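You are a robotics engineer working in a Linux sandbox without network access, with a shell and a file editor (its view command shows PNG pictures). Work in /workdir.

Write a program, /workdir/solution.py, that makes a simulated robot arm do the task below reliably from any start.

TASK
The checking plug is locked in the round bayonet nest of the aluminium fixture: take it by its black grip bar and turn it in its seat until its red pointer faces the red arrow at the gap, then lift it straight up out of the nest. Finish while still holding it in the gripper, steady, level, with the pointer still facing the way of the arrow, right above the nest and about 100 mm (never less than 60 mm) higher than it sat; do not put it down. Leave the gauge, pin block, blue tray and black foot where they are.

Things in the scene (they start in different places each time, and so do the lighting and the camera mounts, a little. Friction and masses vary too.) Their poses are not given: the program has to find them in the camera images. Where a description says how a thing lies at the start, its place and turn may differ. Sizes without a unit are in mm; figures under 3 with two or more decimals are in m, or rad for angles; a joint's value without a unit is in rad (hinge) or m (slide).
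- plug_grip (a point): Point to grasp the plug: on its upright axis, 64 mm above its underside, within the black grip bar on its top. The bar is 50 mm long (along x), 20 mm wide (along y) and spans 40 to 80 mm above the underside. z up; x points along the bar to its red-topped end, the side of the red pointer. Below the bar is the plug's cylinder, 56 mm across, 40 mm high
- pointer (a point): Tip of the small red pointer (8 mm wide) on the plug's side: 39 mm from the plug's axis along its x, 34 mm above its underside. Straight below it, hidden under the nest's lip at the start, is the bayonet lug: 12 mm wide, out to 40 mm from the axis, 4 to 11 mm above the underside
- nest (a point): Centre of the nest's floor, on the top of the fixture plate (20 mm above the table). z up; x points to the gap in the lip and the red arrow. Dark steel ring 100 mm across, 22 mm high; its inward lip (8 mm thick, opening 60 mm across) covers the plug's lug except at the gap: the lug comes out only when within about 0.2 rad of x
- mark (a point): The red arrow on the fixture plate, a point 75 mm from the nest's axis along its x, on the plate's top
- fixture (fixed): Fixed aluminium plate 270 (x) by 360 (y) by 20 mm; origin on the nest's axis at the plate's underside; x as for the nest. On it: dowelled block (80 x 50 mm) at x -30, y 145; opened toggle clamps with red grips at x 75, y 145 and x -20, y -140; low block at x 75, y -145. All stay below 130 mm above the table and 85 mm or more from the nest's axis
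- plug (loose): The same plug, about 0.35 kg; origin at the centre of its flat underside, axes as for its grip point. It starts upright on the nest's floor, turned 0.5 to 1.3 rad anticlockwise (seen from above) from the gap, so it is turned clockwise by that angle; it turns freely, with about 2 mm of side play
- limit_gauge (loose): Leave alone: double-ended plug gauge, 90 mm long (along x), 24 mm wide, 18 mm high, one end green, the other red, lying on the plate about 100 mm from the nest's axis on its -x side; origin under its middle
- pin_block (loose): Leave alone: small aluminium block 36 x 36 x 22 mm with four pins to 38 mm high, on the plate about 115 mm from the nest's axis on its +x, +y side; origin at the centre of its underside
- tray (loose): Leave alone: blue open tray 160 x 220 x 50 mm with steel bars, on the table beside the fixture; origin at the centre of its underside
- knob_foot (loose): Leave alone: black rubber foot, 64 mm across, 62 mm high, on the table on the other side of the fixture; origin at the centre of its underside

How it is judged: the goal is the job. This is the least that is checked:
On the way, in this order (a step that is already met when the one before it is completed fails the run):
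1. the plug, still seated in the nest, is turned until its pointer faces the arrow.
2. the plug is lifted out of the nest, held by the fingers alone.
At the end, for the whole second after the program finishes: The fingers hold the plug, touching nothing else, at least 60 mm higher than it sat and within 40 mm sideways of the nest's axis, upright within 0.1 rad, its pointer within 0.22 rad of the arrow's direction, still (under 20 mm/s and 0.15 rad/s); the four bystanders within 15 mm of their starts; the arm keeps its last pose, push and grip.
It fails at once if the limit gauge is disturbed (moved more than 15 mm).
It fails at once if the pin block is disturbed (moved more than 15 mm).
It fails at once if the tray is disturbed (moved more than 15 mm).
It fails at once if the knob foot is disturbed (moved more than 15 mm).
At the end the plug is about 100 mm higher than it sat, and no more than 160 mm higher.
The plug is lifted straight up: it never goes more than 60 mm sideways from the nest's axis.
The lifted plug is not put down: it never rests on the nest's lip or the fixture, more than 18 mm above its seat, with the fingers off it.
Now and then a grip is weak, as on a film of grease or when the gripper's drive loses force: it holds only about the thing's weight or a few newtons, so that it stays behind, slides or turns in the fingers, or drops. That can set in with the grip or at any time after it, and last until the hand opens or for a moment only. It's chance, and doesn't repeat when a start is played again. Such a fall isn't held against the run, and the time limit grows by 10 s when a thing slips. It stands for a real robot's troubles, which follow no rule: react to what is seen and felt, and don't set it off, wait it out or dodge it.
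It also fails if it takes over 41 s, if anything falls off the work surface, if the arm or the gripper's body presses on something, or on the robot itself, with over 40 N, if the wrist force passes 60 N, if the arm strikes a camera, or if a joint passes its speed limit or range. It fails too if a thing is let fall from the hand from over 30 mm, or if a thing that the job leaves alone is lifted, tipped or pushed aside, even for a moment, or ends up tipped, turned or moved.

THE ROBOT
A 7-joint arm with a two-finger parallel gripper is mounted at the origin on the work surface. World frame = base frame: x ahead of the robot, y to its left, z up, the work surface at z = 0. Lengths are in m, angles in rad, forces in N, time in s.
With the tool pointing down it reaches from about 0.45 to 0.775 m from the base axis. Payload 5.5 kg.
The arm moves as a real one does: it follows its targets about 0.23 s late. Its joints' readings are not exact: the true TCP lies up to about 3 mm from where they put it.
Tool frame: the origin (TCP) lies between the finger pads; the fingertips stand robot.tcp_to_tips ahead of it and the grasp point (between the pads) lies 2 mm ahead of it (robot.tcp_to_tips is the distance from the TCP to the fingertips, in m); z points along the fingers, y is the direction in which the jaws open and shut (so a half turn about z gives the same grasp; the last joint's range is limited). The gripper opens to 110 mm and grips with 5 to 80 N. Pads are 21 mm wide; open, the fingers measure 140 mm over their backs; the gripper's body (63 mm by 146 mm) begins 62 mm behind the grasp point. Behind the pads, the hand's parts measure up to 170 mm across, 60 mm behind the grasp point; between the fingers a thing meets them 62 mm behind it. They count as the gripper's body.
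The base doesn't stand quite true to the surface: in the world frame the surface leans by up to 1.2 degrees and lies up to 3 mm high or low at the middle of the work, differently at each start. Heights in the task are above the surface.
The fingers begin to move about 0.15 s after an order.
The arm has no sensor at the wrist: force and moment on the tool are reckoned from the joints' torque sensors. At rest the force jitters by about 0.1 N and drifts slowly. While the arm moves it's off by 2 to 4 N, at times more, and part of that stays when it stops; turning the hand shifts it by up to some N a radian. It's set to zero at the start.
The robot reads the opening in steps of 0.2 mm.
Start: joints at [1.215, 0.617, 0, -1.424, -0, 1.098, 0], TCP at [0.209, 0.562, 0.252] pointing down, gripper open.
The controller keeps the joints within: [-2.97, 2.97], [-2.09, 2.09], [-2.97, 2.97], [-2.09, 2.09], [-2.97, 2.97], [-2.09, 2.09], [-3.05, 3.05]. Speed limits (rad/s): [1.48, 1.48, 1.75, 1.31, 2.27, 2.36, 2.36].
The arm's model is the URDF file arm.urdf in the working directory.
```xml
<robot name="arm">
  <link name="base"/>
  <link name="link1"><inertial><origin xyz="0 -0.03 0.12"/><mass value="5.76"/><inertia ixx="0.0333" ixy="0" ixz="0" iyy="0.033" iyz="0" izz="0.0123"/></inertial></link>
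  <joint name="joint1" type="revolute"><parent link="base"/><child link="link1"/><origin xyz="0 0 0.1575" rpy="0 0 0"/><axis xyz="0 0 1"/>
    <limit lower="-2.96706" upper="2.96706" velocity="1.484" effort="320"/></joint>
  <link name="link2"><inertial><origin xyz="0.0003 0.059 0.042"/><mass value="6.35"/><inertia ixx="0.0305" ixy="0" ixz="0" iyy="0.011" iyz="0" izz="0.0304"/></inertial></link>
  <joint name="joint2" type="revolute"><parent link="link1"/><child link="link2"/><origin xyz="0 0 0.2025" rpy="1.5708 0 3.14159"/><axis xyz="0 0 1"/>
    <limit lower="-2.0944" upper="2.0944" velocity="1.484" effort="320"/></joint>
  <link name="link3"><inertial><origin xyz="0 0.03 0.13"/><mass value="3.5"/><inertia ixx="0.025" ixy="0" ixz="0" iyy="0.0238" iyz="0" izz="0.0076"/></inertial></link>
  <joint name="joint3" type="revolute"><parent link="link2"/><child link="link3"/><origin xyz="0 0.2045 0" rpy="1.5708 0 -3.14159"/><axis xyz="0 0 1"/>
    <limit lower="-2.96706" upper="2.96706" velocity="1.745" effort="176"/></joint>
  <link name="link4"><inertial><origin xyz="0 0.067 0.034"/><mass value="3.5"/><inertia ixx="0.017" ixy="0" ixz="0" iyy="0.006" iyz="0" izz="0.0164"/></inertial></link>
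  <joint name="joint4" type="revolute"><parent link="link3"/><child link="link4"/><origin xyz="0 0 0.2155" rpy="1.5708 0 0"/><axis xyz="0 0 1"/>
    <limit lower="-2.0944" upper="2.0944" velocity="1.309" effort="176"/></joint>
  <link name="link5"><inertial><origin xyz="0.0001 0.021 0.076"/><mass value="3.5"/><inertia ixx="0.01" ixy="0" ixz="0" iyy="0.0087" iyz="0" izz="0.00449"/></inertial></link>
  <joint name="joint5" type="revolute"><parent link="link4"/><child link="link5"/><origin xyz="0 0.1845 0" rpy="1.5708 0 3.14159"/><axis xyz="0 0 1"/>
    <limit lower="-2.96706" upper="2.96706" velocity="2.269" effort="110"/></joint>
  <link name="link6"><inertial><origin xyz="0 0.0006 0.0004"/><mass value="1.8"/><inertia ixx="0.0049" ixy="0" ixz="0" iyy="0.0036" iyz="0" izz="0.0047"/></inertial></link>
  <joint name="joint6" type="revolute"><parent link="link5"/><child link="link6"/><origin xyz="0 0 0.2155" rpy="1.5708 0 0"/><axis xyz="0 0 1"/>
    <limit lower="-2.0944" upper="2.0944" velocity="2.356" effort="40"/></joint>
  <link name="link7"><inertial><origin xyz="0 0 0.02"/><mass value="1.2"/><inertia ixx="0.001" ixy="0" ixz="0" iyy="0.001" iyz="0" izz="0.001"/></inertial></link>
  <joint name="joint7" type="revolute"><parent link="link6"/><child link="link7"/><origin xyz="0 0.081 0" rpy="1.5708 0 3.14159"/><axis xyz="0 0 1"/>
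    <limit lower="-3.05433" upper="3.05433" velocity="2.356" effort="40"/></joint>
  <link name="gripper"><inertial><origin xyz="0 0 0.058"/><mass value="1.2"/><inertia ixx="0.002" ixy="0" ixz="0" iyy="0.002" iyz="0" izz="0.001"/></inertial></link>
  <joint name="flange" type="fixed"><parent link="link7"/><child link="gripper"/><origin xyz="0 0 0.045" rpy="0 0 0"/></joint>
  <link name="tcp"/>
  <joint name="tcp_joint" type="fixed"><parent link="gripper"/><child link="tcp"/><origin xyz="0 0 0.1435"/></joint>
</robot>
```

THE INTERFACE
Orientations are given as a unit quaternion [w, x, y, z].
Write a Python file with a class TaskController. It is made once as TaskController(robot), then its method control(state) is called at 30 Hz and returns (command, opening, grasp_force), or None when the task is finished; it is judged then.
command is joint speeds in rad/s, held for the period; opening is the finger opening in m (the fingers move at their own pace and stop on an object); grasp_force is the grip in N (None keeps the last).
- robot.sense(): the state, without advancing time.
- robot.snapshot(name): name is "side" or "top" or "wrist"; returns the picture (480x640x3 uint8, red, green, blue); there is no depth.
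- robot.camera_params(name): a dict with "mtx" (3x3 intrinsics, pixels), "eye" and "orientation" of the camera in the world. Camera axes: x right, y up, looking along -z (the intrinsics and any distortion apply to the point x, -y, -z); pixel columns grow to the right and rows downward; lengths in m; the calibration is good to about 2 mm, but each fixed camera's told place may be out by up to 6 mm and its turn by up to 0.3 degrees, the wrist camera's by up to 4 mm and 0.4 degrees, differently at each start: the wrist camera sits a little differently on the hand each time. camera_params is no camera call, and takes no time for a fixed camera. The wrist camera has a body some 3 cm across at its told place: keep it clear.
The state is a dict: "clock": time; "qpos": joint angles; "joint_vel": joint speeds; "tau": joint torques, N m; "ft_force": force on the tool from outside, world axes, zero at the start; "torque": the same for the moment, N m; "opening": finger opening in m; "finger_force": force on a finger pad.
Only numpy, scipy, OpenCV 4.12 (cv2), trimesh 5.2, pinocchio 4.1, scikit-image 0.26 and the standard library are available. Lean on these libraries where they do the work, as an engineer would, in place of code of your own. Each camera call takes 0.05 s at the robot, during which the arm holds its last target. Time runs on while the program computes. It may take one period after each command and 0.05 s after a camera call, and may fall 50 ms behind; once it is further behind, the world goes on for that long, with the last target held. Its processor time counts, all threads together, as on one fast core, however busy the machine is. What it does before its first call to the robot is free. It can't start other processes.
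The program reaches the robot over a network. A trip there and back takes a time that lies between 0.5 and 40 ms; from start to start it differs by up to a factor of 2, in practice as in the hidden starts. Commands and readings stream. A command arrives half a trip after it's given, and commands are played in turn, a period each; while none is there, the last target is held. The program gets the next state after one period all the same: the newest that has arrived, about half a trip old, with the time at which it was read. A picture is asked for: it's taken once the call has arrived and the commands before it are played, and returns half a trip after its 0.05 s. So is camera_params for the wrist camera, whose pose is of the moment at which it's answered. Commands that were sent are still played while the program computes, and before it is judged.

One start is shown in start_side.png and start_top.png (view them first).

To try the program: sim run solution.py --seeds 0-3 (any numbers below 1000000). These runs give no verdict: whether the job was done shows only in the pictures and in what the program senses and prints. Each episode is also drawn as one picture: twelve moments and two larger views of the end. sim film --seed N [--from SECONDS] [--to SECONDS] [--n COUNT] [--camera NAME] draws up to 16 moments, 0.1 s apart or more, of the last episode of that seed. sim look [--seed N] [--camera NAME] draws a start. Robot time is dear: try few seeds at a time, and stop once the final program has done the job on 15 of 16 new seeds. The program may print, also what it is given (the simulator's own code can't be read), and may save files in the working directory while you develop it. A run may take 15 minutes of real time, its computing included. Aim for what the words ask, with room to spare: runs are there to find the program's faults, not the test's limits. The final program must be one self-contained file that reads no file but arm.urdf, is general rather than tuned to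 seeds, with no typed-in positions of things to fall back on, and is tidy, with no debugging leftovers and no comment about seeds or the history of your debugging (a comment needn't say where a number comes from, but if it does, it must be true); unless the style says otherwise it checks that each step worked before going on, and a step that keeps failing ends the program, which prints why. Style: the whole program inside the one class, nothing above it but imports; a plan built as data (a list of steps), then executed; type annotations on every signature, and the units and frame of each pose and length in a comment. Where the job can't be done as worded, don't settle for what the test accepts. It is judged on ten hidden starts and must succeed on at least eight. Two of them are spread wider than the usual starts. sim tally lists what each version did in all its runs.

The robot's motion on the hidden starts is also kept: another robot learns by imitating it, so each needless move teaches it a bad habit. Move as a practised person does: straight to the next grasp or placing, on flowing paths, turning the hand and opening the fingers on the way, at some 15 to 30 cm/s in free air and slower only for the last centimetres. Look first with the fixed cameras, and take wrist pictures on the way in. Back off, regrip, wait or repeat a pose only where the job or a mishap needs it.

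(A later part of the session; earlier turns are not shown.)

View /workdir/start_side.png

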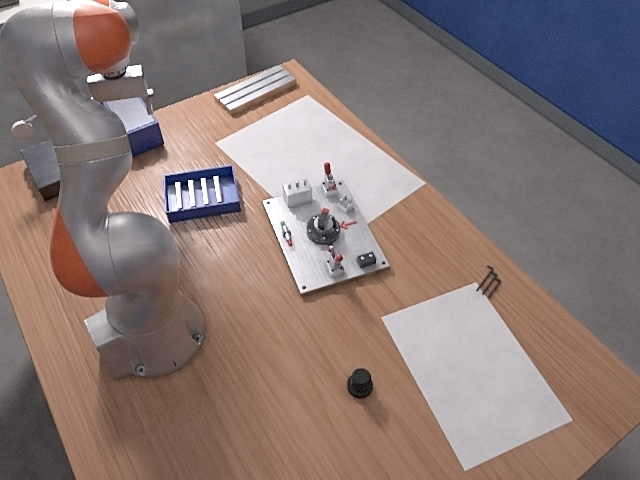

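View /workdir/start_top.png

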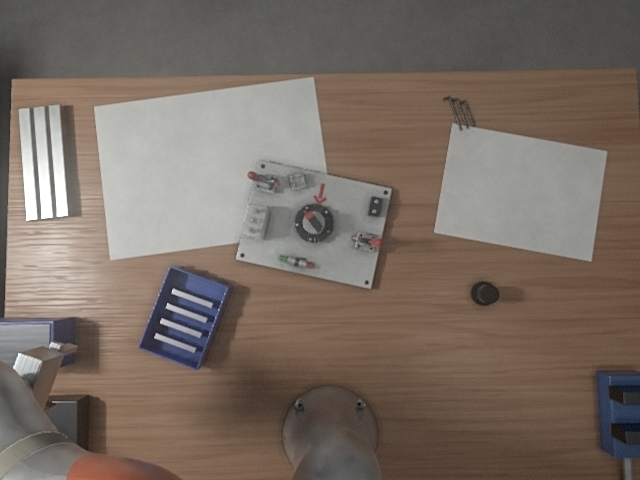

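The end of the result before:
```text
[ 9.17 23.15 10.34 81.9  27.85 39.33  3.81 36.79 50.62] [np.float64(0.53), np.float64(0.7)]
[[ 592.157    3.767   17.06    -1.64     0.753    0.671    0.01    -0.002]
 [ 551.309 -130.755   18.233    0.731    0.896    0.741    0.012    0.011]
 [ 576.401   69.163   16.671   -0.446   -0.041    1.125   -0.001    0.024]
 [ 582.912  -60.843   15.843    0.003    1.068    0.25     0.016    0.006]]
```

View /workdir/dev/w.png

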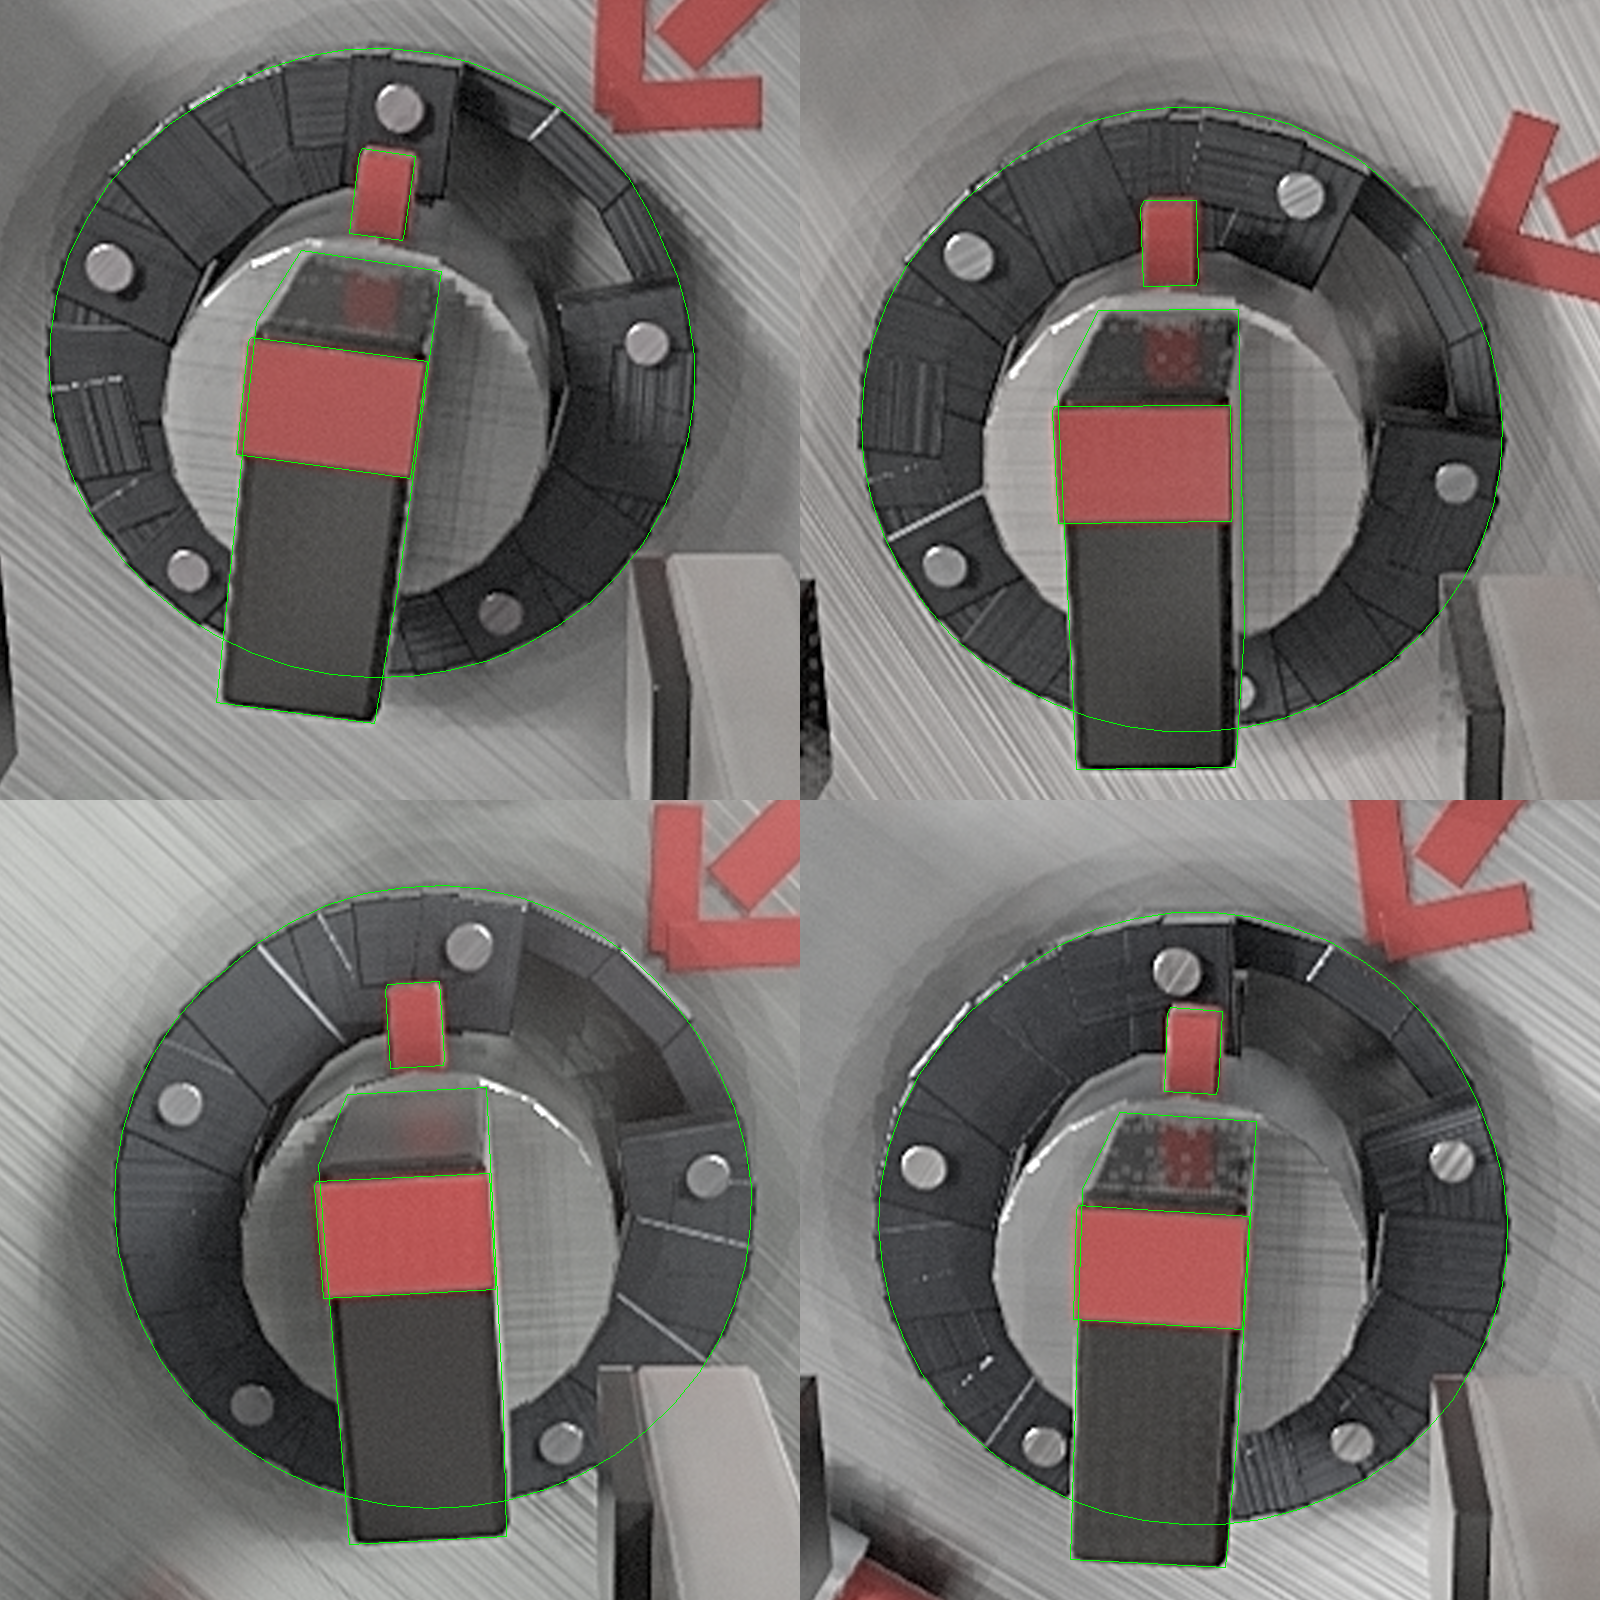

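```bash
cd /workdir; cat > dev/fit4.py <<'E'
exec(open('dev/fit3.py').read().split("views=[]")[0])
for d in D:
    im=gray(d[0][0][0]);x,*q=fit(lambda x:[(im,proj(nud(cam0,x).inverse(),P)) for P in pads(d[0][0][2]['opening'],d0)],np.zeros(6),sig,24,[4,4,3]);cam=nud(cam0,x)
    X=[]
    for i in (1,5):
        st=d[0][i][2];W=(fk(st['qpos'])*cam).inverse();g=gray(d[0][i][0])
        x,*q=fit(lambda x:[(g,proj(W,ring(50.5)+x))],X[0] if X else np.r_[d[2],.02],np.full(3,.02),40,[6,4,3]);X.append(x)
    v=(fk(st['qpos']+st['joint_vel']*.01).translation-fk(st['qpos']).translation)/.01
    print((X[1]-X[0])*1e3,v,q,'age ms',(X[1]-X[0])[1]/v[1]*1e3, st['clock']-d[0][5][3])
E
python3 dev/fit4.py
```

```text
[ 0.43 10.88  1.7 ] [0.   0.21 0.  ] [np.float64(0.38), np.float64(0.89)] age ms 51.05444660796753 0.07499999999999929
[ 0.63 10.86  1.99] [-0.    0.21  0.  ] [np.float64(0.36), np.float64(0.85)] age ms 51.140466103814234 0.07499999999999929
[ 0.08 10.49  0.63] [-0.    0.21 -0.  ] [np.float64(0.37), np.float64(0.8)] age ms 50.58732310246471 0.08329999999999949
[ 1.4  11.68  3.35] [0.   0.21 0.  ] [np.float64(0.4), np.float64(0.79)] age ms 54.715405885464556 0.07499999999999929
```

```bash
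cd /workdir; cat > solution.py <<'E'
import itertools
from typing import Any, Callable, Generator, NamedTuple, Optional

import cv2
import numpy as np
import pinocchio as pin
from scipy.interpolate import CubicHermiteSpline
from scipy.ndimage import gaussian_filter1d
from scipy.optimize import least_squares
from scipy.spatial.transform import Rotation


class TaskController:
    """Turns the bayonet plug to the arrow, lifts it out of its nest and holds it.

    Units are m, rad, N and s, and px in pictures. Positions are in the world (base) frame unless
    a comment names another. Poses are pin.SE3; "a_b" is the pose of frame b in frame a. Frames:
      plug    origin at the centre of its underside, x to the pointer, z up
      tool    origin at the TCP, z along the fingers, y across the jaws
      camera  x right, y down, z ahead
    A "stance" is a hand pose in the world as (x, y, z [m], heading, lean about x, lean about y [rad]).
    Its heading is that of the tool's -x, the wrist camera's side, which is kept over the pointer.
    """

    # An action yields once per control period and returns None, or what went wrong.
    Action = Generator[None, None, Optional[str]]
    # A convex body to be fitted: a picture in which it is dark, and its vertices there [px].
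    Outline = tuple[np.ndarray, np.ndarray]

    class Step(NamedTuple):
        name: str
        action: Callable[[], Generator]
        on_failure: tuple[str, ...]     # the steps that put a failure right; the plan goes on after the last

    class View(NamedTuple):
        grey: np.ndarray                # brightness
        not_red: np.ndarray             # about 0 on grey things and wood, far below 0 on red ones
        red_mask: np.ndarray
        mtx: np.ndarray                 # intrinsics [px]
        world_camera: pin.SE3

    # Scene
    PLATE_TOP = 0.020                   # m above the table
    RING_RADIUS, RING_HEIGHT = 0.0505, 0.022    # m; the radius as seen, over the ring's facets
    ARROW_SPAN = (0.056, 0.090)         # m from the nest's axis: the part of the arrow that is used
    BAR_WIDTH = 0.020                   # m
    GRIP_HEIGHT = 0.066                 # m, TCP over the plug's underside (grasp point at 0.064)
    # Boxes as (x, y, z) ranges in m. Sizes that the task doesn't give were measured in wrist pictures.
    CAP = ((0.0092, 0.0232), (-0.0103, 0.0103), (0.080, 0.0815))    # plug frame: the bar's red top
    POINTER = ((0.028, 0.0392), (-0.0038, 0.0038), (0.031, 0.037))  # plug frame
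    BAR = ((-0.025, 0.025), (-0.010, 0.010), (0.040, 0.0795))       # plug frame
    PAD = ((-0.0105, 0.0105), (0.0, 0.0028), (-0.0125, 0.014))      # tool frame, y from the pad's face

    # Motion
    PERIOD = 1 / 30                     # s
    PICTURE_AGE = 0.051                 # s from a picture's exposure to the reading that follows it
    CRUISE, TURN_RATE = 0.28, 1.1       # m/s, rad/s
    RAMP = 0.5                          # s to get up to speed
    MIN_REACH = 0.45                    # m from the base axis; paths bend outwards within it
    TRAVEL_HEIGHT = 0.215               # m, TCP over the table; the fixture stays below 0.130
    LIFT = 0.100                        # m
    OPEN = 0.050                        # m between the pads
    GRIP_FORCE = 30.0                   # N
    FORCE_NOISE, FORCE_LIMIT = 5.0, 25.0        # N at the tool: ignored below, a jam above
    GIVE = 0.0003                       # m/s per N with which the hand gives way
    TRIES = 4                           # failures of one step that end the program

    def __init__(self, robot: Any) -> None:
        self.model = pin.buildModelFromUrdf("arm.urdf")
        self.data = self.model.createData()
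        self.tcp = self.model.getFrameId("tcp")
        self.hand_down = np.diag([-1.0, 1.0, -1.0])     # the tool's axes in a level stance of heading 0
        self.plug_tool = pin.SE3(self.hand_down, np.array([0.0, 0.0, self.GRIP_HEIGHT]))    # the grasp
        self.plan = [
            self.Step("survey", self._survey, ("survey",)),
            self.Step("approach", self._approach, ("rise", "approach")),
            self.Step("grip", self._grip, ("let go", "reach again", "grip")),
            self.Step("turn", self._turn, ("let go", "reach again", "grip")),
            self.Step("lift", self._lift, ("reseat", "let go", "reach again", "grip")),
            self.Step("hold", self._hold, ("reseat", "let go", "reach again", "grip")),
        ]
        self.remedies = [
            self.Step("rise", self._rise, ()),
            self.Step("reseat", self._reseat, ()),
            self.Step("let go", self._let_go, ()),
            self.Step("reach again", self._reach_again, ("rise", "reach again", "grip")),
        ]

        self.robot = robot
        self.state = robot.sense()
        self.q_target = self.state["qpos"].copy()       # rad
        self.goal = self._stance(self._world_tool())    # stance in which the moves under way end
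        self.moves: list[list] = []                     # each [change of stance, duration s, elapsed s]
        self.opening = self.state["opening"]            # m, as ordered
        self.force_zero = np.zeros(3)                   # N, world axes: the reading with nothing touching
        self.compliant = False

        told = robot.camera_params("wrist")
        self.wrist_mtx = told["mtx"]
        self.tool_camera = self._world_tool().inverse() * self._camera_pose(told)
        self.mount_known = False
        self.nest = np.zeros(3)                         # m, centre of the nest's floor
        self.arrow = 0.0                                # rad, heading of the arrow
        self.world_plug = pin.SE3.Identity()            # as last seen
        self.tool_plug = self.plug_tool.inverse()       # as last seen, while it is held
        self.run = self._execute()

    def control(self, state: dict) -> Optional[tuple[np.ndarray, float, float]]:
        """Advances the plan; returns joint speeds [rad/s], opening [m] and grip [N]."""
        self.state = state
        try:
            next(self.run)
        except StopIteration:
            return None
        if self.compliant:
            self._give_way()
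        for move in self.moves:
            move[2] += self.PERIOD
        self.moves = [move for move in self.moves if move[2] < move[1]]
        speeds = (self._joints_for(self._reference()) - self.q_target) / self.PERIOD
        speeds /= max(1.0, np.max(np.abs(speeds) / (0.85 * self.model.velocityLimit)))
        self.q_target = self.q_target + speeds * self.PERIOD
        return speeds, self.opening, self.GRIP_FORCE

    def _execute(self) -> Action:
        """Works through the plan, putting in a step's remedies when it fails."""
        steps = {step.name: step for step in self.plan + self.remedies}
        order = [step.name for step in self.plan]
        failures = dict.fromkeys(steps, 0)
        queue = list(order)
        while queue:
            step = steps[queue.pop(0)]
            problem = yield from step.action()
            if problem is None:
                continue
            self._halt()
            failures[step.name] += 1
            print(f"{self.state['clock']:.1f} s, {step.name}: {problem}")
            if failures[step.name] >= self.TRIES or not step.on_failure:
                print(f"Giving up: '{step.name}' keeps failing ({problem}).")
                return problem
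            queue = list(step.on_failure) + order[order.index(step.on_failure[-1]) + 1:]
        print(f"Done: holding the plug {1000 * self._plug_height():.0f} mm over its seat.")
        return None

    # ---------------------------------------------------------------- the plan's steps

    def _survey(self) -> Action:
        """Finds nest, arrow and plug in the top picture, and the wrist camera's mount."""
        yield
        if not self.mount_known:
            self._find_mount(self._wrist_view())
        params = self.robot.camera_params("top")
        view = self._view(self.robot.snapshot("top"), params["mtx"], self._camera_pose(params))
        for nest in self._ring_candidates(view):
            arrow = self._red_heading(view, nest, self.ARROW_SPAN)
            pointer = self._red_heading(view, nest + [0, 0, self.CAP[2][1]], (0.012, 0.024))
            if arrow is not None and pointer is not None:
                self.nest, self.arrow = nest, arrow
                self.world_plug = self._upright(nest, pointer)
                return None
        return "no ring with a red arrow and a red-topped plug in the top picture"

    def _approach(self) -> Action:
        """One sweep to the grip bar, corrected by a wrist picture taken on the way down."""
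        self.opening = self.OPEN
        grasp = self._stance(self.world_plug * self.plug_tool)
        travel = self._move(np.r_[grasp[:2], self.TRAVEL_HEIGHT, grasp[3:]])
        yield from self._wait(travel - 0.45)
        self._move(grasp, 1.4)
        yield from self._wait(0.7)
        view = self._wrist_view()
        if not self.mount_known:
            view = self._find_mount(view)
        if not self._find_nest(view):
            return "the nest and its arrow aren't where the top camera saw them"
        yield
        if not self._find_seated_plug(view, self._heading(self.world_plug)):
            return "the plug isn't to be seen in the nest"
        self._move(self._stance(self.world_plug * self.plug_tool), 0.5)
        return (yield from self._arrive(0.004, self._check_contact))

    def _grip(self) -> Action:
        """Closes the fingers on the bar and checks width and force."""
        self.force_zero = self.state["ft_force"].copy()
        self.compliant = True
        self.opening = 0.0
        firm = 0
        for _ in self._wait(1.5):
            yield
            firm = 0 if self._check_grip() else firm + 1
            if firm >= 3:
                self.tool_plug = self._world_tool().inverse() * self.world_plug
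                return None
        return self._check_grip() or "the grip doesn't settle"

    def _turn(self) -> Action:
        """Turns the seated plug to the arrow about the nest's axis and checks the pointer."""
        if not self._is_seated(self.world_plug):
            return None
        for _ in range(2):
            stance = self.goal.copy()
            stance[:2] = self.nest[:2]
            stance[3] = self.arrow if _ == 0 else stance[3] + self._turn_left()
            self._move(stance)
            problem = yield from self._arrive(0.002, self._check_carry)
            problem = problem or self._look_in_hand()
            if problem:
                return problem
            if abs(self._turn_left()) < 0.08:
                return None
        return "the pointer doesn't come round to the arrow"

    def _lift(self) -> Action:
        """Draws the plug straight up, gently while it is in the ring."""
        stance = self.goal + [0, 0, self.LIFT - self._plug_height(), 0, 0, 0]
        self._move(self.goal + [0, 0, 0.035, 0, 0, 0], 0.9)
        problem = yield from self._wait_checking(0.55, self._check_carry)
        if problem:
            return problem
        self._move(stance, 0.9)
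        return (yield from self._arrive(0.001, self._check_carry))

    def _hold(self) -> Action:
        """Checks that the plug hangs still, level and in place; makes up for a slip that has stopped."""
        self.compliant = False
        wanted = self._upright(self.nest + [0, 0, self.LIFT], self.arrow)
        slips = 0
        for _ in range(5):
            before = self.tool_plug
            problem = self._check_grip() or self._look_in_hand()
            if problem:
                return problem
            shift, turn = self._difference(before, self.tool_plug)
            miss, skew = self._difference(wanted, self.world_plug)
            if shift > 0.002 or turn > 0.04:
                slips += 1
                if slips > 1:
                    return "the plug is sliding in the fingers"
                problem = yield from self._wait_checking(0.25, self._check_grip)
            elif miss > 0.008 or skew > 0.06:
                self._move(self._stance(wanted * self.tool_plug.inverse()))
                problem = yield from self._arrive(0.001, self._check_grip)
            else:
                return None
            if problem:
                return problem
        return "the plug doesn't come to rest in place"

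    # ---------------------------------------------------------------- remedies

    def _rise(self) -> Action:
        """Goes up to where the wrist camera overlooks the nest."""
        self._move(np.r_[self.goal[:2], self.TRAVEL_HEIGHT, self.goal[3], 0, 0])
        return (yield from self._arrive(0.003, self._check_contact))

    def _reseat(self) -> Action:
        """Lowers a plug that is still between the fingers into its seat, for a new grip."""
        if self._hand_empty() or self._look_in_hand():
            return None
        self.compliant = True
        seat = self._stance(self._upright(self.nest, self.arrow) * self.tool_plug.inverse())
        self._move(seat, speed=0.08)
        yield from self._arrive(0.001, lambda: "dropped" if self._hand_empty() else self._check_contact())
        self._halt()
        return None

    def _let_go(self) -> Action:
        """Opens the fingers."""
        self.compliant = False
        self.opening = self.OPEN
        for _ in self._wait(2.0):
            yield
            if self.state["opening"] > self.OPEN - 0.003:
                return None
        return "the fingers don't open"

    def _reach_again(self) -> Action:
        """Finds the plug as it now lies, in the nest or on it, and brings the fingers round its bar."""
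        self.force_zero = self.state["ft_force"].copy()
        if not self._find_loose_plug(self._wrist_view()):
            return "the plug isn't to be seen standing in or on the nest"
        grasp = self.world_plug * self.plug_tool
        offset = grasp.inverse() * self._world_tool()
        if np.hypot(*offset.translation[:2]) > 0.008 or np.linalg.norm(pin.log3(offset.rotation)) > 0.3:
            above = self.world_plug * pin.SE3(np.eye(3), np.array([0, 0, 0.045])) * self.plug_tool
            yield from self._wait(self._move(self._stance(above)) - 0.15)
        self._move(self._stance(grasp), speed=0.15)
        return (yield from self._arrive(0.003, self._check_contact))

    # ---------------------------------------------------------------- checks

    def _hand_empty(self) -> bool:
        return self.state["opening"] < self.BAR_WIDTH - 0.004

    def _check_grip(self) -> Optional[str]:
        if self._hand_empty():
            return "the fingers hold nothing"
        if self.state["opening"] > self.BAR_WIDTH + 0.003:
            return "the bar doesn't lie flat between the pads"
        if self.state["finger_force"] < 0.5 * self.GRIP_FORCE:
            return "the grip is weak"
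        return None

    def _check_contact(self) -> Optional[str]:
        force = np.linalg.norm(self.state["ft_force"] - self.force_zero)    # N
        return f"the hand meets {force:.0f} N" if force > self.FORCE_LIMIT else None

    def _check_carry(self) -> Optional[str]:
        return self._check_grip() or self._check_contact()

    def _plug_height(self) -> float:
        """The plug's height over its seat [m], as last seen."""
        return float(self.world_plug.translation[2] - self.nest[2])

    def _turn_left(self) -> float:
        """The turn [rad] that the plug, as last seen, lacks to face the arrow."""
        return self._wrap(self.arrow - self._heading(self.world_plug))

    def _is_seated(self, world_plug: pin.SE3) -> bool:
        offset = world_plug.translation - self.nest     # m
        return np.hypot(*offset[:2]) < 0.006 and offset[2] < 0.005 and world_plug.rotation[2, 2] > np.cos(0.08)

    # ---------------------------------------------------------------- motion

    def _move(self, stance: np.ndarray, duration: Optional[float] = None, speed: float = CRUISE) -> float:
        """Starts a straight move to a stance, blended with those under way; returns its duration [s]."""
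        change = stance - self.goal
        change[3] = self._wrap(change[3])
        if duration is None:
            at_speed = max(np.linalg.norm(change[:3]) / speed, np.linalg.norm(change[3:]) / self.TURN_RATE)
            duration = at_speed + min(self.RAMP, 0.15 + at_speed)
        self.goal = self.goal + change
        self.moves.append([change, duration, 0.0])
        return duration

    def _halt(self) -> None:
        self.goal, self.moves = self._reference(), []

    def _reference(self) -> np.ndarray:
        """The stance to order now: the goal less what is left of each move (sine-shaped ramps)."""
        stance = self.goal.copy()
        for change, duration, elapsed in self.moves:
            ramp = min(self.RAMP, duration / 2)
            t = min(elapsed, duration - elapsed)        # s from the nearer end
            way = t - ramp / 2 if t > ramp else (t - ramp / np.pi * np.sin(np.pi * t / ramp)) / 2
            share = way / (duration - ramp)
            stance -= change * (1 - share if elapsed < duration / 2 else share)
        return stance

    def _give_way(self) -> None:
        """Shifts the goal along any force beyond the sensing noise, so the plug doesn't bind."""
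        force = self.state["ft_force"] - self.force_zero
        excess = force - np.clip(force, -self.FORCE_NOISE, self.FORCE_NOISE)
        self.goal[:3] += self.GIVE * excess * self.PERIOD

    def _wait(self, duration: float) -> Action:
        """Lets the moves run for a time [s]."""
        for _ in range(round(duration / self.PERIOD)):
            yield
        return None

    def _wait_checking(self, duration: float, check: Callable[[], Optional[str]]) -> Action:
        """Lets the moves run for a time [s], or until the check finds a problem."""
        for _ in self._wait(duration):
            yield
            if problem := check():
                return problem
        return None

    def _arrive(self, tolerance: float, check: Callable[[], Optional[str]]) -> Action:
        """Waits, checking, until the hand is within a tolerance [m] of its goal (0.1 m to the rad)."""
        for _ in self._wait(2.0 + max((move[1] - move[2] for move in self.moves), default=0.0)):
            yield
            if problem := check():
                return problem
            shift, turn = self._difference(self._pose(self.goal), self._world_tool())
            if not self.moves and max(shift, 0.1 * turn) < tolerance:
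                return None
        return "the hand doesn't reach its goal"

    def _joints_for(self, stance: np.ndarray) -> np.ndarray:
        """Joint angles [rad] for a stance, with the elbow kept up (joint 3 stays)."""
        wanted = self._pose(stance)
        reach = np.hypot(*stance[:2])                   # m
        outwards = max(self.MIN_REACH - reach, 0.0) ** 2 / 0.14     # m
        wanted.translation[:2] *= 1 + outwards / reach
        q = self.q_target.copy()
        for _ in range(3):
            now = self._world_tool(q)
            error = np.r_[wanted.translation - now.translation, pin.log3(wanted.rotation @ now.rotation.T)]
            jacobian = pin.computeFrameJacobian(self.model, self.data, q, self.tcp, pin.LOCAL_WORLD_ALIGNED)
            jacobian[:, 2] = 0
            q += jacobian.T @ np.linalg.solve(jacobian @ jacobian.T + 1e-5 * np.eye(6), error)
        return np.clip(q, self.model.lowerPositionLimit + 0.02, self.model.upperPositionLimit - 0.02)

    # ---------------------------------------------------------------- geometry

    def _world_tool(self, q: Optional[np.ndarray] = None) -> pin.SE3:
        """The tool's pose at the given joint angles [rad], by default those last read."""
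        pin.framesForwardKinematics(self.model, self.data, self.state["qpos"] if q is None else q)
        return self.data.oMf[self.tcp].copy()

    def _pose(self, stance: np.ndarray) -> pin.SE3:
        lean = pin.exp3(np.array([stance[4], stance[5], 0.0]))
        return pin.SE3(lean @ pin.rpy.rpyToMatrix(0.0, 0.0, stance[3]) @ self.hand_down, stance[:3].copy())

    def _stance(self, world_tool: pin.SE3) -> np.ndarray:
        axes = world_tool.rotation @ self.hand_down
        lean = pin.Quaternion.FromTwoVectors(np.array([0.0, 0.0, 1.0]), axes[:, 2].copy()).matrix()
        return np.r_[world_tool.translation, pin.rpy.matrixToRpy(lean.T @ axes)[2], pin.log3(lean)[:2]]

    @staticmethod
    def _upright(position: np.ndarray, heading: float) -> pin.SE3:
        return pin.SE3(pin.rpy.rpyToMatrix(0.0, 0.0, heading), np.array(position))

    @staticmethod
    def _heading(pose: pin.SE3) -> float:
        return float(np.arctan2(pose.rotation[1, 0], pose.rotation[0, 0]))

    @staticmethod
    def _wrap(angle: float) -> float:
        return (angle + np.pi) % (2 * np.pi) - np.pi

    @staticmethod
    def _difference(a: pin.SE3, b: pin.SE3) -> tuple[float, float]:
        """Distance [m] and angle [rad] between two poses."""
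        step = a.inverse() * b
        return float(np.linalg.norm(step.translation)), float(np.linalg.norm(pin.log3(step.rotation)))

    @staticmethod
    def _camera_pose(params: dict) -> pin.SE3:
        axes = Rotation.from_quat(np.roll(params["orientation"], -1)).as_matrix()
        return pin.SE3(axes @ np.diag([1.0, -1.0, -1.0]), np.array(params["eye"]))

    @staticmethod
    def _corners(box: tuple) -> np.ndarray:
        return np.array(list(itertools.product(*box)))

    @staticmethod
    def _project(mtx: np.ndarray, camera_body: pin.SE3, points: np.ndarray) -> np.ndarray:
        """Pixels of points [m, the body's frame]."""
        rays = (points @ camera_body.rotation.T + camera_body.translation) @ mtx.T
        return rays[..., :2] / rays[..., 2:]

    @staticmethod
    def _on_level(view: View, pixels: np.ndarray, height: float) -> np.ndarray:
        """The world points [m] that pixels show on the level plane z = height [m]."""
        rays = np.c_[pixels, np.ones(len(pixels))] @ (view.world_camera.rotation @ np.linalg.inv(view.mtx)).T
        eye = view.world_camera.translation
        return eye + rays * ((height - eye[2]) / rays[:, 2:])

    # ---------------------------------------------------------------- seeing

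    def _view(self, picture: np.ndarray, mtx: np.ndarray, world_camera: pin.SE3) -> View:
        r, g, b = cv2.split(cv2.GaussianBlur(picture.astype(np.float32), (5, 5), 1.0))
        red = np.minimum(r - g, r + b - 2 * g)
        return self.View((r + g + b) / 3, -red, (red > 0.27 * r + 8).astype(np.uint8), mtx, world_camera)

    def _wrist_view(self) -> View:
        """A wrist picture, with the camera's pose at the moment of its exposure."""
        before = self.state
        picture = self.robot.snapshot("wrist")
        self.state = self.robot.sense()
        readings = ([before[key], self.state[key]] for key in ("clock", "qpos", "joint_vel"))
        q = CubicHermiteSpline(*readings)(self.state["clock"] - self.PICTURE_AGE)
        return self._view(picture, self.wrist_mtx, self._world_tool(q) * self.tool_camera)

    @staticmethod
    def _sample(image: np.ndarray, pixels: np.ndarray) -> np.ndarray:
        return cv2.remap(image, pixels.astype(np.float32), None, cv2.INTER_LINEAR, borderMode=cv2.BORDER_REPLICATE)

    def _ring_candidates(self, view: View) -> list[np.ndarray]:
        """Nest positions [m] under the best dark rings on a bright ground within the arm's reach."""
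        cell = 0.0025                                   # m
        x, y = np.mgrid[0.2:0.9:cell, -0.6:0.6:cell]
        level = np.dstack([x, y, np.full_like(x, self.PLATE_TOP + self.RING_HEIGHT)])
        plan_view = self._sample(view.grey, self._project(view.mtx, view.world_camera.inverse(), level))
        radius = cell * np.hypot(*np.mgrid[-27:28, -27:28])
        ring, ground = (radius > 0.034) & (radius < 0.048), (radius > 0.053) & (radius < 0.066)
        score = cv2.filter2D(np.log(plan_view + 10), -1, ground / ground.sum() - ring / ring.sum())
        candidates = []
        for _ in range(5):
            best = np.unravel_index(score.argmax(), score.shape)
            candidates.append(np.array([x[best], y[best], self.PLATE_TOP]))
            score[np.hypot(x - x[best], y - y[best]) < 2 * self.RING_RADIUS] = -np.inf
        return candidates

    def _red_heading(self, view: View, centre: np.ndarray, span: tuple[float, float]) -> Optional[float]:
        """Heading [rad] of the red mark that lies level with a centre [m], within a span [m] of it."""
        angles, radii = np.meshgrid(np.linspace(-np.pi, np.pi, 720, endpoint=False), np.linspace(*span, 24))
        points = centre + np.dstack([radii * np.cos(angles), radii * np.sin(angles), np.zeros_like(radii)])
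        pixels = self._project(view.mtx, view.world_camera.inverse(), points)
        share = self._sample(view.red_mask.astype(np.float32), pixels).mean(axis=0)
        width = 0.008 / np.mean(span)                   # rad, about half the mark's width
        smooth = gaussian_filter1d(share, width * 720 / (2 * np.pi), mode="wrap")
        return float(angles[0, smooth.argmax()]) if smooth.max() > 0.12 else None

    def _find_mount(self, view: View) -> View:
        """Corrects the wrist camera's pose on the hand from the open pads; returns the corrected view."""
        pad = self._corners(self.PAD) + [0, self.state["opening"] / 2, 0]
        camera_tool, shares = self._fit(
            view.mtx, [(view.grey, pad), (view.grey, pad * [1, -1, 1])], self.tool_camera.inverse(),
            spread=(0.002, 0.002, 0.002, 0.003, 0.003, 0.003), search=24)
        if min(shares) < 0.6:
            return view
        world_tool = view.world_camera * self.tool_camera.inverse()
        self.tool_camera, self.mount_known = camera_tool.inverse(), True
        return view._replace(world_camera=world_tool * self.tool_camera)

    def _find_nest(self, view: View) -> bool:
        """Refines the nest's position and the arrow's heading in a wrist picture."""
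        angles = np.linspace(0, 2 * np.pi, 36, endpoint=False)
        rim = self.RING_RADIUS * np.c_[np.cos(angles), np.sin(angles), np.zeros_like(angles)]
        ring = np.vstack([rim, rim + [0, 0, self.RING_HEIGHT]])
        camera_nest, shares = self._fit(
            view.mtx, [(view.grey, ring)], view.world_camera.inverse() * self._upright(self.nest, 0.0),
            spread=(0.01, 0.01, 0.005, 0.001, 0.001, 0.001), search=40)
        nest = (view.world_camera * camera_nest).translation.copy()
        arrow = self._red_heading(view, nest, self.ARROW_SPAN)
        if shares[0] < 0.5 or arrow is None or abs(self._wrap(arrow - self.arrow)) > 0.3:
            return False
        self.nest, self.arrow = nest, arrow
        return True

    def _fit_plug(self, view: View, guess: pin.SE3, spread: tuple, search: int) -> Optional[pin.SE3]:
        """The plug's pose in the world near a guess, or None if cap and pointer aren't there."""
        parts = ((view.not_red, self.CAP), (view.not_red, self.POINTER), (view.grey, self.BAR))
        camera_plug, shares = self._fit(view.mtx, [(image, self._corners(box)) for image, box in parts],
                                        view.world_camera.inverse() * guess, spread, search)
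        return view.world_camera * camera_plug if shares[0] > 0.7 and shares[1] > 0.4 else None

    def _find_seated_plug(self, view: View, heading: float) -> bool:
        """Measures the plug standing in the nest at about the given heading [rad]."""
        seen = self._fit_plug(view, self._upright(self.nest, heading),
                              spread=(0.002, 0.002, 0.0005, 0.008, 0.008, 0.2), search=24)
        if seen is not None:
            cylinder = seen.act(np.array([0.0, 0.0, self.RING_HEIGHT]))     # m, its axis at the lip
            self.world_plug = self._upright(np.r_[cylinder[:2], self.nest[2]], self._heading(seen))
        return seen is not None

    def _find_loose_plug(self, view: View) -> bool:
        """Searches the picture for the plug, upright or leaning, starting from each large red patch."""
        cap_area = np.ptp(self.CAP[0]) * np.ptp(self.CAP[1])                # m^2
        cap_centre = self._corners(self.CAP).mean(axis=0)                   # m, plug frame
        contours, _ = cv2.findContours(view.red_mask, cv2.RETR_EXTERNAL, cv2.CHAIN_APPROX_SIMPLE)
        for contour in sorted(contours, key=cv2.contourArea, reverse=True)[:4]:
            rectangle = cv2.minAreaRect(contour)
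            area = cv2.contourArea(contour)                                 # px^2
            if area < max(300, 0.7 * np.prod(rectangle[1])):
                continue
            depth = view.mtx[0, 0] * np.sqrt(cap_area / area)               # m
            centre = view.world_camera.act(depth * np.linalg.solve(view.mtx, np.r_[rectangle[0], 1.0]))
            corners = self._on_level(view, cv2.boxPoints(rectangle), centre[2])
            side = min(corners[1] - corners[0], corners[2] - corners[1], key=np.linalg.norm)
            for heading in np.arctan2(side[1], side[0]) + np.pi / 2 * np.array([0, 2, 1, 3]):
                guess = self._upright(centre, heading) * self._upright(-cap_centre, 0.0)
                seen = self._fit_plug(view, guess, spread=(0.03, 0.03, 0.02, 0.3, 0.3, 0.2), search=50)
                if seen is None or seen.rotation[2, 2] < np.cos(0.7):
                    continue
                if not (self._is_seated(seen) and self._find_seated_plug(view, self._heading(seen))):
                    self.world_plug = seen
                return True
        return False

    def _look_in_hand(self) -> Optional[str]:
        """Measures how the plug sits in the fingers; returns the problem if it can't be seen there."""
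        view = self._wrist_view()
        world_tool = view.world_camera * self.tool_camera.inverse()
        seen = self._fit_plug(view, world_tool * self.tool_plug,
                              spread=(0.005, 0.002, 0.01, 0.01, 0.05, 0.1), search=40)
        if seen is None:
            return "the plug isn't to be seen in the fingers"
        self.world_plug, self.tool_plug = seen, world_tool.inverse() * seen
        return None

    def _fit(self, mtx: np.ndarray, parts: list[tuple[np.ndarray, np.ndarray]], guess: pin.SE3,
             spread: tuple, search: int) -> tuple[pin.SE3, list[float]]:
        """Fits a body's pose in the camera frame to the outlines of its convex parts.

        parts: each a picture in which the part is dark, and its vertices [m, body frame].
        spread: how far the guess may be out, along [m] and about [rad] the body's axes.
        search: how far [px] each outline is slid at first. Also returns the share of each that fits.
        """
        def pose(x: np.ndarray) -> pin.SE3:
            change = x * spread
            return guess * pin.SE3(pin.exp3(change[3:]), change[:3])

        def misses(x: np.ndarray) -> np.ndarray:
            return ((self._project(mtx, pose(x), points) - edges) * normals).sum(axis=1)    # px

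        def cost(x: np.ndarray) -> np.ndarray:
            return np.r_[0.5 * scale * np.arctan(misses(x)[found] / scale), x]

        x = np.zeros(6)
        for slide, scale in ((search, 8.0), (0, 1.5), (0, 1.0)):
            matches = [self._match(image, vertices, self._project(mtx, pose(x), vertices), slide)
                       for image, vertices in parts]
            points, normals, edges, found = (np.concatenate(column) for column in zip(*matches))
            x = least_squares(cost, x, method="lm", ftol=1e-3, max_nfev=80).x
        fits = np.split(found & (np.abs(misses(x)) < 1.5), np.cumsum([len(match[0]) for match in matches])[:-1])
        return pose(x), [float(fit.mean()) for fit in fits]

    def _match(self, image: np.ndarray, vertices: np.ndarray, pixels: np.ndarray,
               slide: int) -> tuple[np.ndarray, np.ndarray, np.ndarray, np.ndarray]:
        """Pairs points along a convex part's outline with the picture's dark-to-bright edges.

        Returns the points [m, body frame], outward normals, edges [px] and whether each was found.
        """
        hull = cv2.convexHull(pixels.astype(np.float32), returnPoints=False)[:, 0]
        hull = np.r_[hull, hull[0]]
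        sides = np.diff(pixels[hull], axis=0)
        lengths = np.linalg.norm(sides, axis=1) + 1e-9
        around = np.r_[0, np.cumsum(lengths)]
        count = int(np.clip(around[-1] / 4, 12, 90))
        along = (np.arange(count) + 0.5) * around[-1] / count
        side = np.searchsorted(around, along) - 1
        share = ((along - around[side]) / lengths[side])[:, None]
        points = vertices[hull[side]] * (1 - share) + vertices[hull[side + 1]] * share
        outline = pixels[hull[side]] + share * sides[side]
        normals = (sides / lengths[:, None])[side][:, ::-1] * [1, -1]
        if slide:
            shifts = np.mgrid[-slide:slide + 1:2, -slide:slide + 1:2].reshape(2, -1).T[:, None]
            outer, inner = (self._sample(image, shifts + (outline + gap * normals)[::2]) for gap in (2, -2))
            outline = outline + shifts[np.tanh((outer - inner) / 25).sum(axis=1).argmax()]
        steps = np.arange(-5, 5.1, 0.5)                 # px along the normal
        profiles = self._sample(image, outline[:, None] + steps[None, :, None] * normals[:, None])
        rises = profiles[:, 2:] - profiles[:, :-2]
        peak = rises[:, 1:-1].argmax(axis=1) + 1
        low, top, high = (rises[np.arange(count), peak + k] for k in (-1, 0, 1))
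        offsets = steps[peak + 1] + 0.5 * np.clip(0.5 * (low - high) / np.minimum(low - 2 * top + high, -1e-6), -1, 1)
        return points, normals, outline + offsets[:, None] * normals, top > 3
E
cat > dev/wrap.py <<'E'

import pickle,time,os
Base=TaskController
class TaskController(Base):
    FAULT=None
    def __init__(s,robot):
        s.log=[];s.pics=[];s.cur='';s.ev=[]
        np.set_printoptions(precision=3,suppress=True,linewidth=170)
        super().__init__(robot)
        def w(st):
            def a():
                s.cur=st.name;s.t0=s.state['clock'];s.ev.append(f"{st.name}@{s.t0:.1f}");return (yield from st.action())
            return st._replace(action=a)
        s.plan=[w(x) for x in s.plan];s.remedies=[w(x) for x in s.remedies]
        s.id=f"{robot.camera_params('top')['eye'][0]*1e6:.0f}";s.sh=[]
    def _view(s,p,m,c):
        s.pics.append((s.cur,s.state['clock'],p,m,c.homogeneous,s.state));return super()._view(p,m,c)
    def _fit(s,*a,**k):
        t=time.process_time();r=super()._fit(*a,**k);s.sh.append(f"{np.round(r[1],2)}{(time.process_time()-t)*1e3:.0f}ms");return r
    def _look_in_hand(s):
        r=super()._look_in_hand();d=s.plug_tool*s.tool_plug
        print(f"  {s.state['clock']:.1f} {s.cur} inhand",r,d.translation*1e3,pin.log3(d.rotation),'world',(s.world_plug.translation-s.nest)*1e3,f"left {s._turn_left():.3f}");return r
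    def _find_loose_plug(s,v):
        r=super()._find_loose_plug(v);print('  loose',r,(s.world_plug.translation-s.nest)*1e3,pin.log3(s.world_plug.rotation));return r
    def fault(s,out): return out
    def control(s,st):
        out=super().control(st)
        if out is not None: out=s.fault(out)
        s.log.append((s.cur,st,s._reference(),s._stance(s._world_tool(st['qpos'])),s.force_zero.copy(),s.opening))
        if out is None:
            print('  id',s.id,'nest',s.nest,f'arrow {s.arrow:.2f}',' '.join(s.ev));print('  ',' '.join(s.sh[:9]))
            print('   F',{n:round(max(float(np.linalg.norm(l[1]['ft_force']-l[4])) for l in s.log if l[0]==n),1) for n in dict.fromkeys(l[0] for l in s.log)})
            pickle.dump((s.log,s.pics),open(f'dev/run{s.id}.pkl','wb'))
        return out
E
cat solution.py dev/wrap.py > trial.py; sim run trial.py --seeds 0-3
```

```text
seed 0: ran (9.87 s)
  peaks (forces smoothed over 0.04 s; joint_speed as a share of its limit): {'wrist_N': 6.79, 'joint_speed': 0.46}
  printed:
      6.8 turn inhand None [-0.58   0.708  0.491] [ 0.007  0.004 -0.002] world [-0.416  0.793  0.84 ] left -0.011
      8.6 hold inhand None [-0.08   0.8    0.339] [ 0.008 -0.004 -0.004] world [ 0.098  0.312 98.796] left 0.004
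    Done: holding the plug 99 mm over its seat.
      id 407259 nest [ 0.551 -0.131  0.019] arrow -0.33 survey@0.0 approach@0.1 grip@4.6 turn@5.0 lift@6.8 hold@8.5
       [0.97 1.  ]28ms [0.64]35ms [0.98 1.   0.57]41ms [0.99 0.81 0.22]47ms [1.   0.81 0.19]47ms
       F {'survey': 0.1, 'approach': 4.3, 'grip': 4.1, 'turn': 9.3, 'lift': 11.0, 'hold': 8.8}
seed 1: ran (1.93 s, 0.05 s of it while the program computed)
  peaks (forces smoothed over 0.04 s; joint_speed as a share of its limit): {'wrist_N': 0.02, 'joint_speed': 0.0}
  printed:
    0.1 s, survey: no ring with a red arrow and a red-topped plug in the top picture
    0.3 s, survey: no ring with a red arrow and a red-topped plug in the top picture
    0.4 s, survey: no ring with a red arrow and a red-topped plug in the top picture
    0.5 s, survey: no ring with a red arrow and a red-topped plug in the top picture
    Giving up: 'survey' keeps failing (no ring with a red arrow and a red-topped plug in the top picture).
      id 409803 nest [0. 0. 0.] arrow 0.00 survey@0.0 survey@0.1 survey@0.3 survey@0.4
       [0.69 1.  ]20ms
       F {'survey': 0.1}
seed 2: ran (11.39 s, 0.05 s of it while the program computed)
  peaks (forces smoothed over 0.04 s; joint_speed as a share of its limit): {'wrist_N': 7.78, 'joint_speed': 0.41}
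  printed:
    5.0 s, turn: the grip is weak
      loose True [-0.656  0.81   0.   ] [0.    0.    0.259]
    6.1 s, turn: the grip is weak
      loose True [-0.599  1.067  0.   ] [0.    0.    0.267]
      8.3 turn inhand None [-0.438  0.576  2.613] [0.005 0.015 0.007] world [-0.357  0.82   2.646] left -0.021
      10.1 hold inhand None [-0.604  0.477  2.887] [0.004 0.019 0.008] world [-0.523  0.611 98.381] left -0.008
    Done: holding the plug 98 mm over its seat.
      id 396401 nest [ 0.583 -0.061  0.015] arrow -0.29 survey@0.0 approach@0.1 grip@4.5 turn@4.8 let go@5.0 reach again@5.3 grip@5.6 turn@6.0 let go@6.1 reach again@6.4 grip@6.7 turn@7.1 lift@8.3 hold@10.0
       [1.   0.81]28ms [0.8]40ms [1.   1.   0.54]27ms [0.67 0.29 0.21]75ms [1.   0.97 0.26]44ms [0.79 0.97 0.28]43ms [0.6  0.45 0.21]65ms [1.   0.94 0.29]40ms [0.79 0.94 0.24]49ms
       F {'survey': 0.0, 'approach': 3.7, 'grip': 7.0, 'turn': 8.6, 'let go': 1.9, 'reach again': 0.3, 'lift': 9.9, 'hold': 9.2}
seed 3: ran (9.16 s, 0.05 s of it while the program computed)
  peaks (forces smoothed over 0.04 s; joint_speed as a share of its limit): {'wrist_N': 8.48, 'joint_speed': 0.43}
  printed:
      6.0 turn inhand None [0.099 1.118 0.294] [ 0.008 -0.013 -0.002] world [-0.078  1.177  0.669] left -0.013
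      7.8 hold inhand None [ 0.095  1.503 -0.269] [ 0.01  -0.017 -0.007] world [-0.043  1.497 98.244] left 0.007
    Done: holding the plug 98 mm over its seat.
      id 389203 nest [0.593 0.004 0.017] arrow 0.05 survey@0.0 approach@0.1 grip@4.4 turn@4.7 lift@6.0 hold@7.8
       [0.81 0.97]32ms [0.77]28ms [1.   1.   0.66]33ms [1.   0.91 0.2 ]47ms [1.   0.85 0.2 ]68ms
       F {'survey': 0.1, 'approach': 3.4, 'grip': 6.9, 'turn': 9.7, 'lift': 7.6, 'hold': 6.5}
seed 0 drawn, picture: /workdir/pics/film_16_0.png
seed 1 drawn, picture: /workdir/pics/film_16_1.png
seed 2 drawn, picture: /workdir/pics/film_16_2.png
seed 3 drawn, picture: /workdir/pics/film_16_3.png
4 run
```

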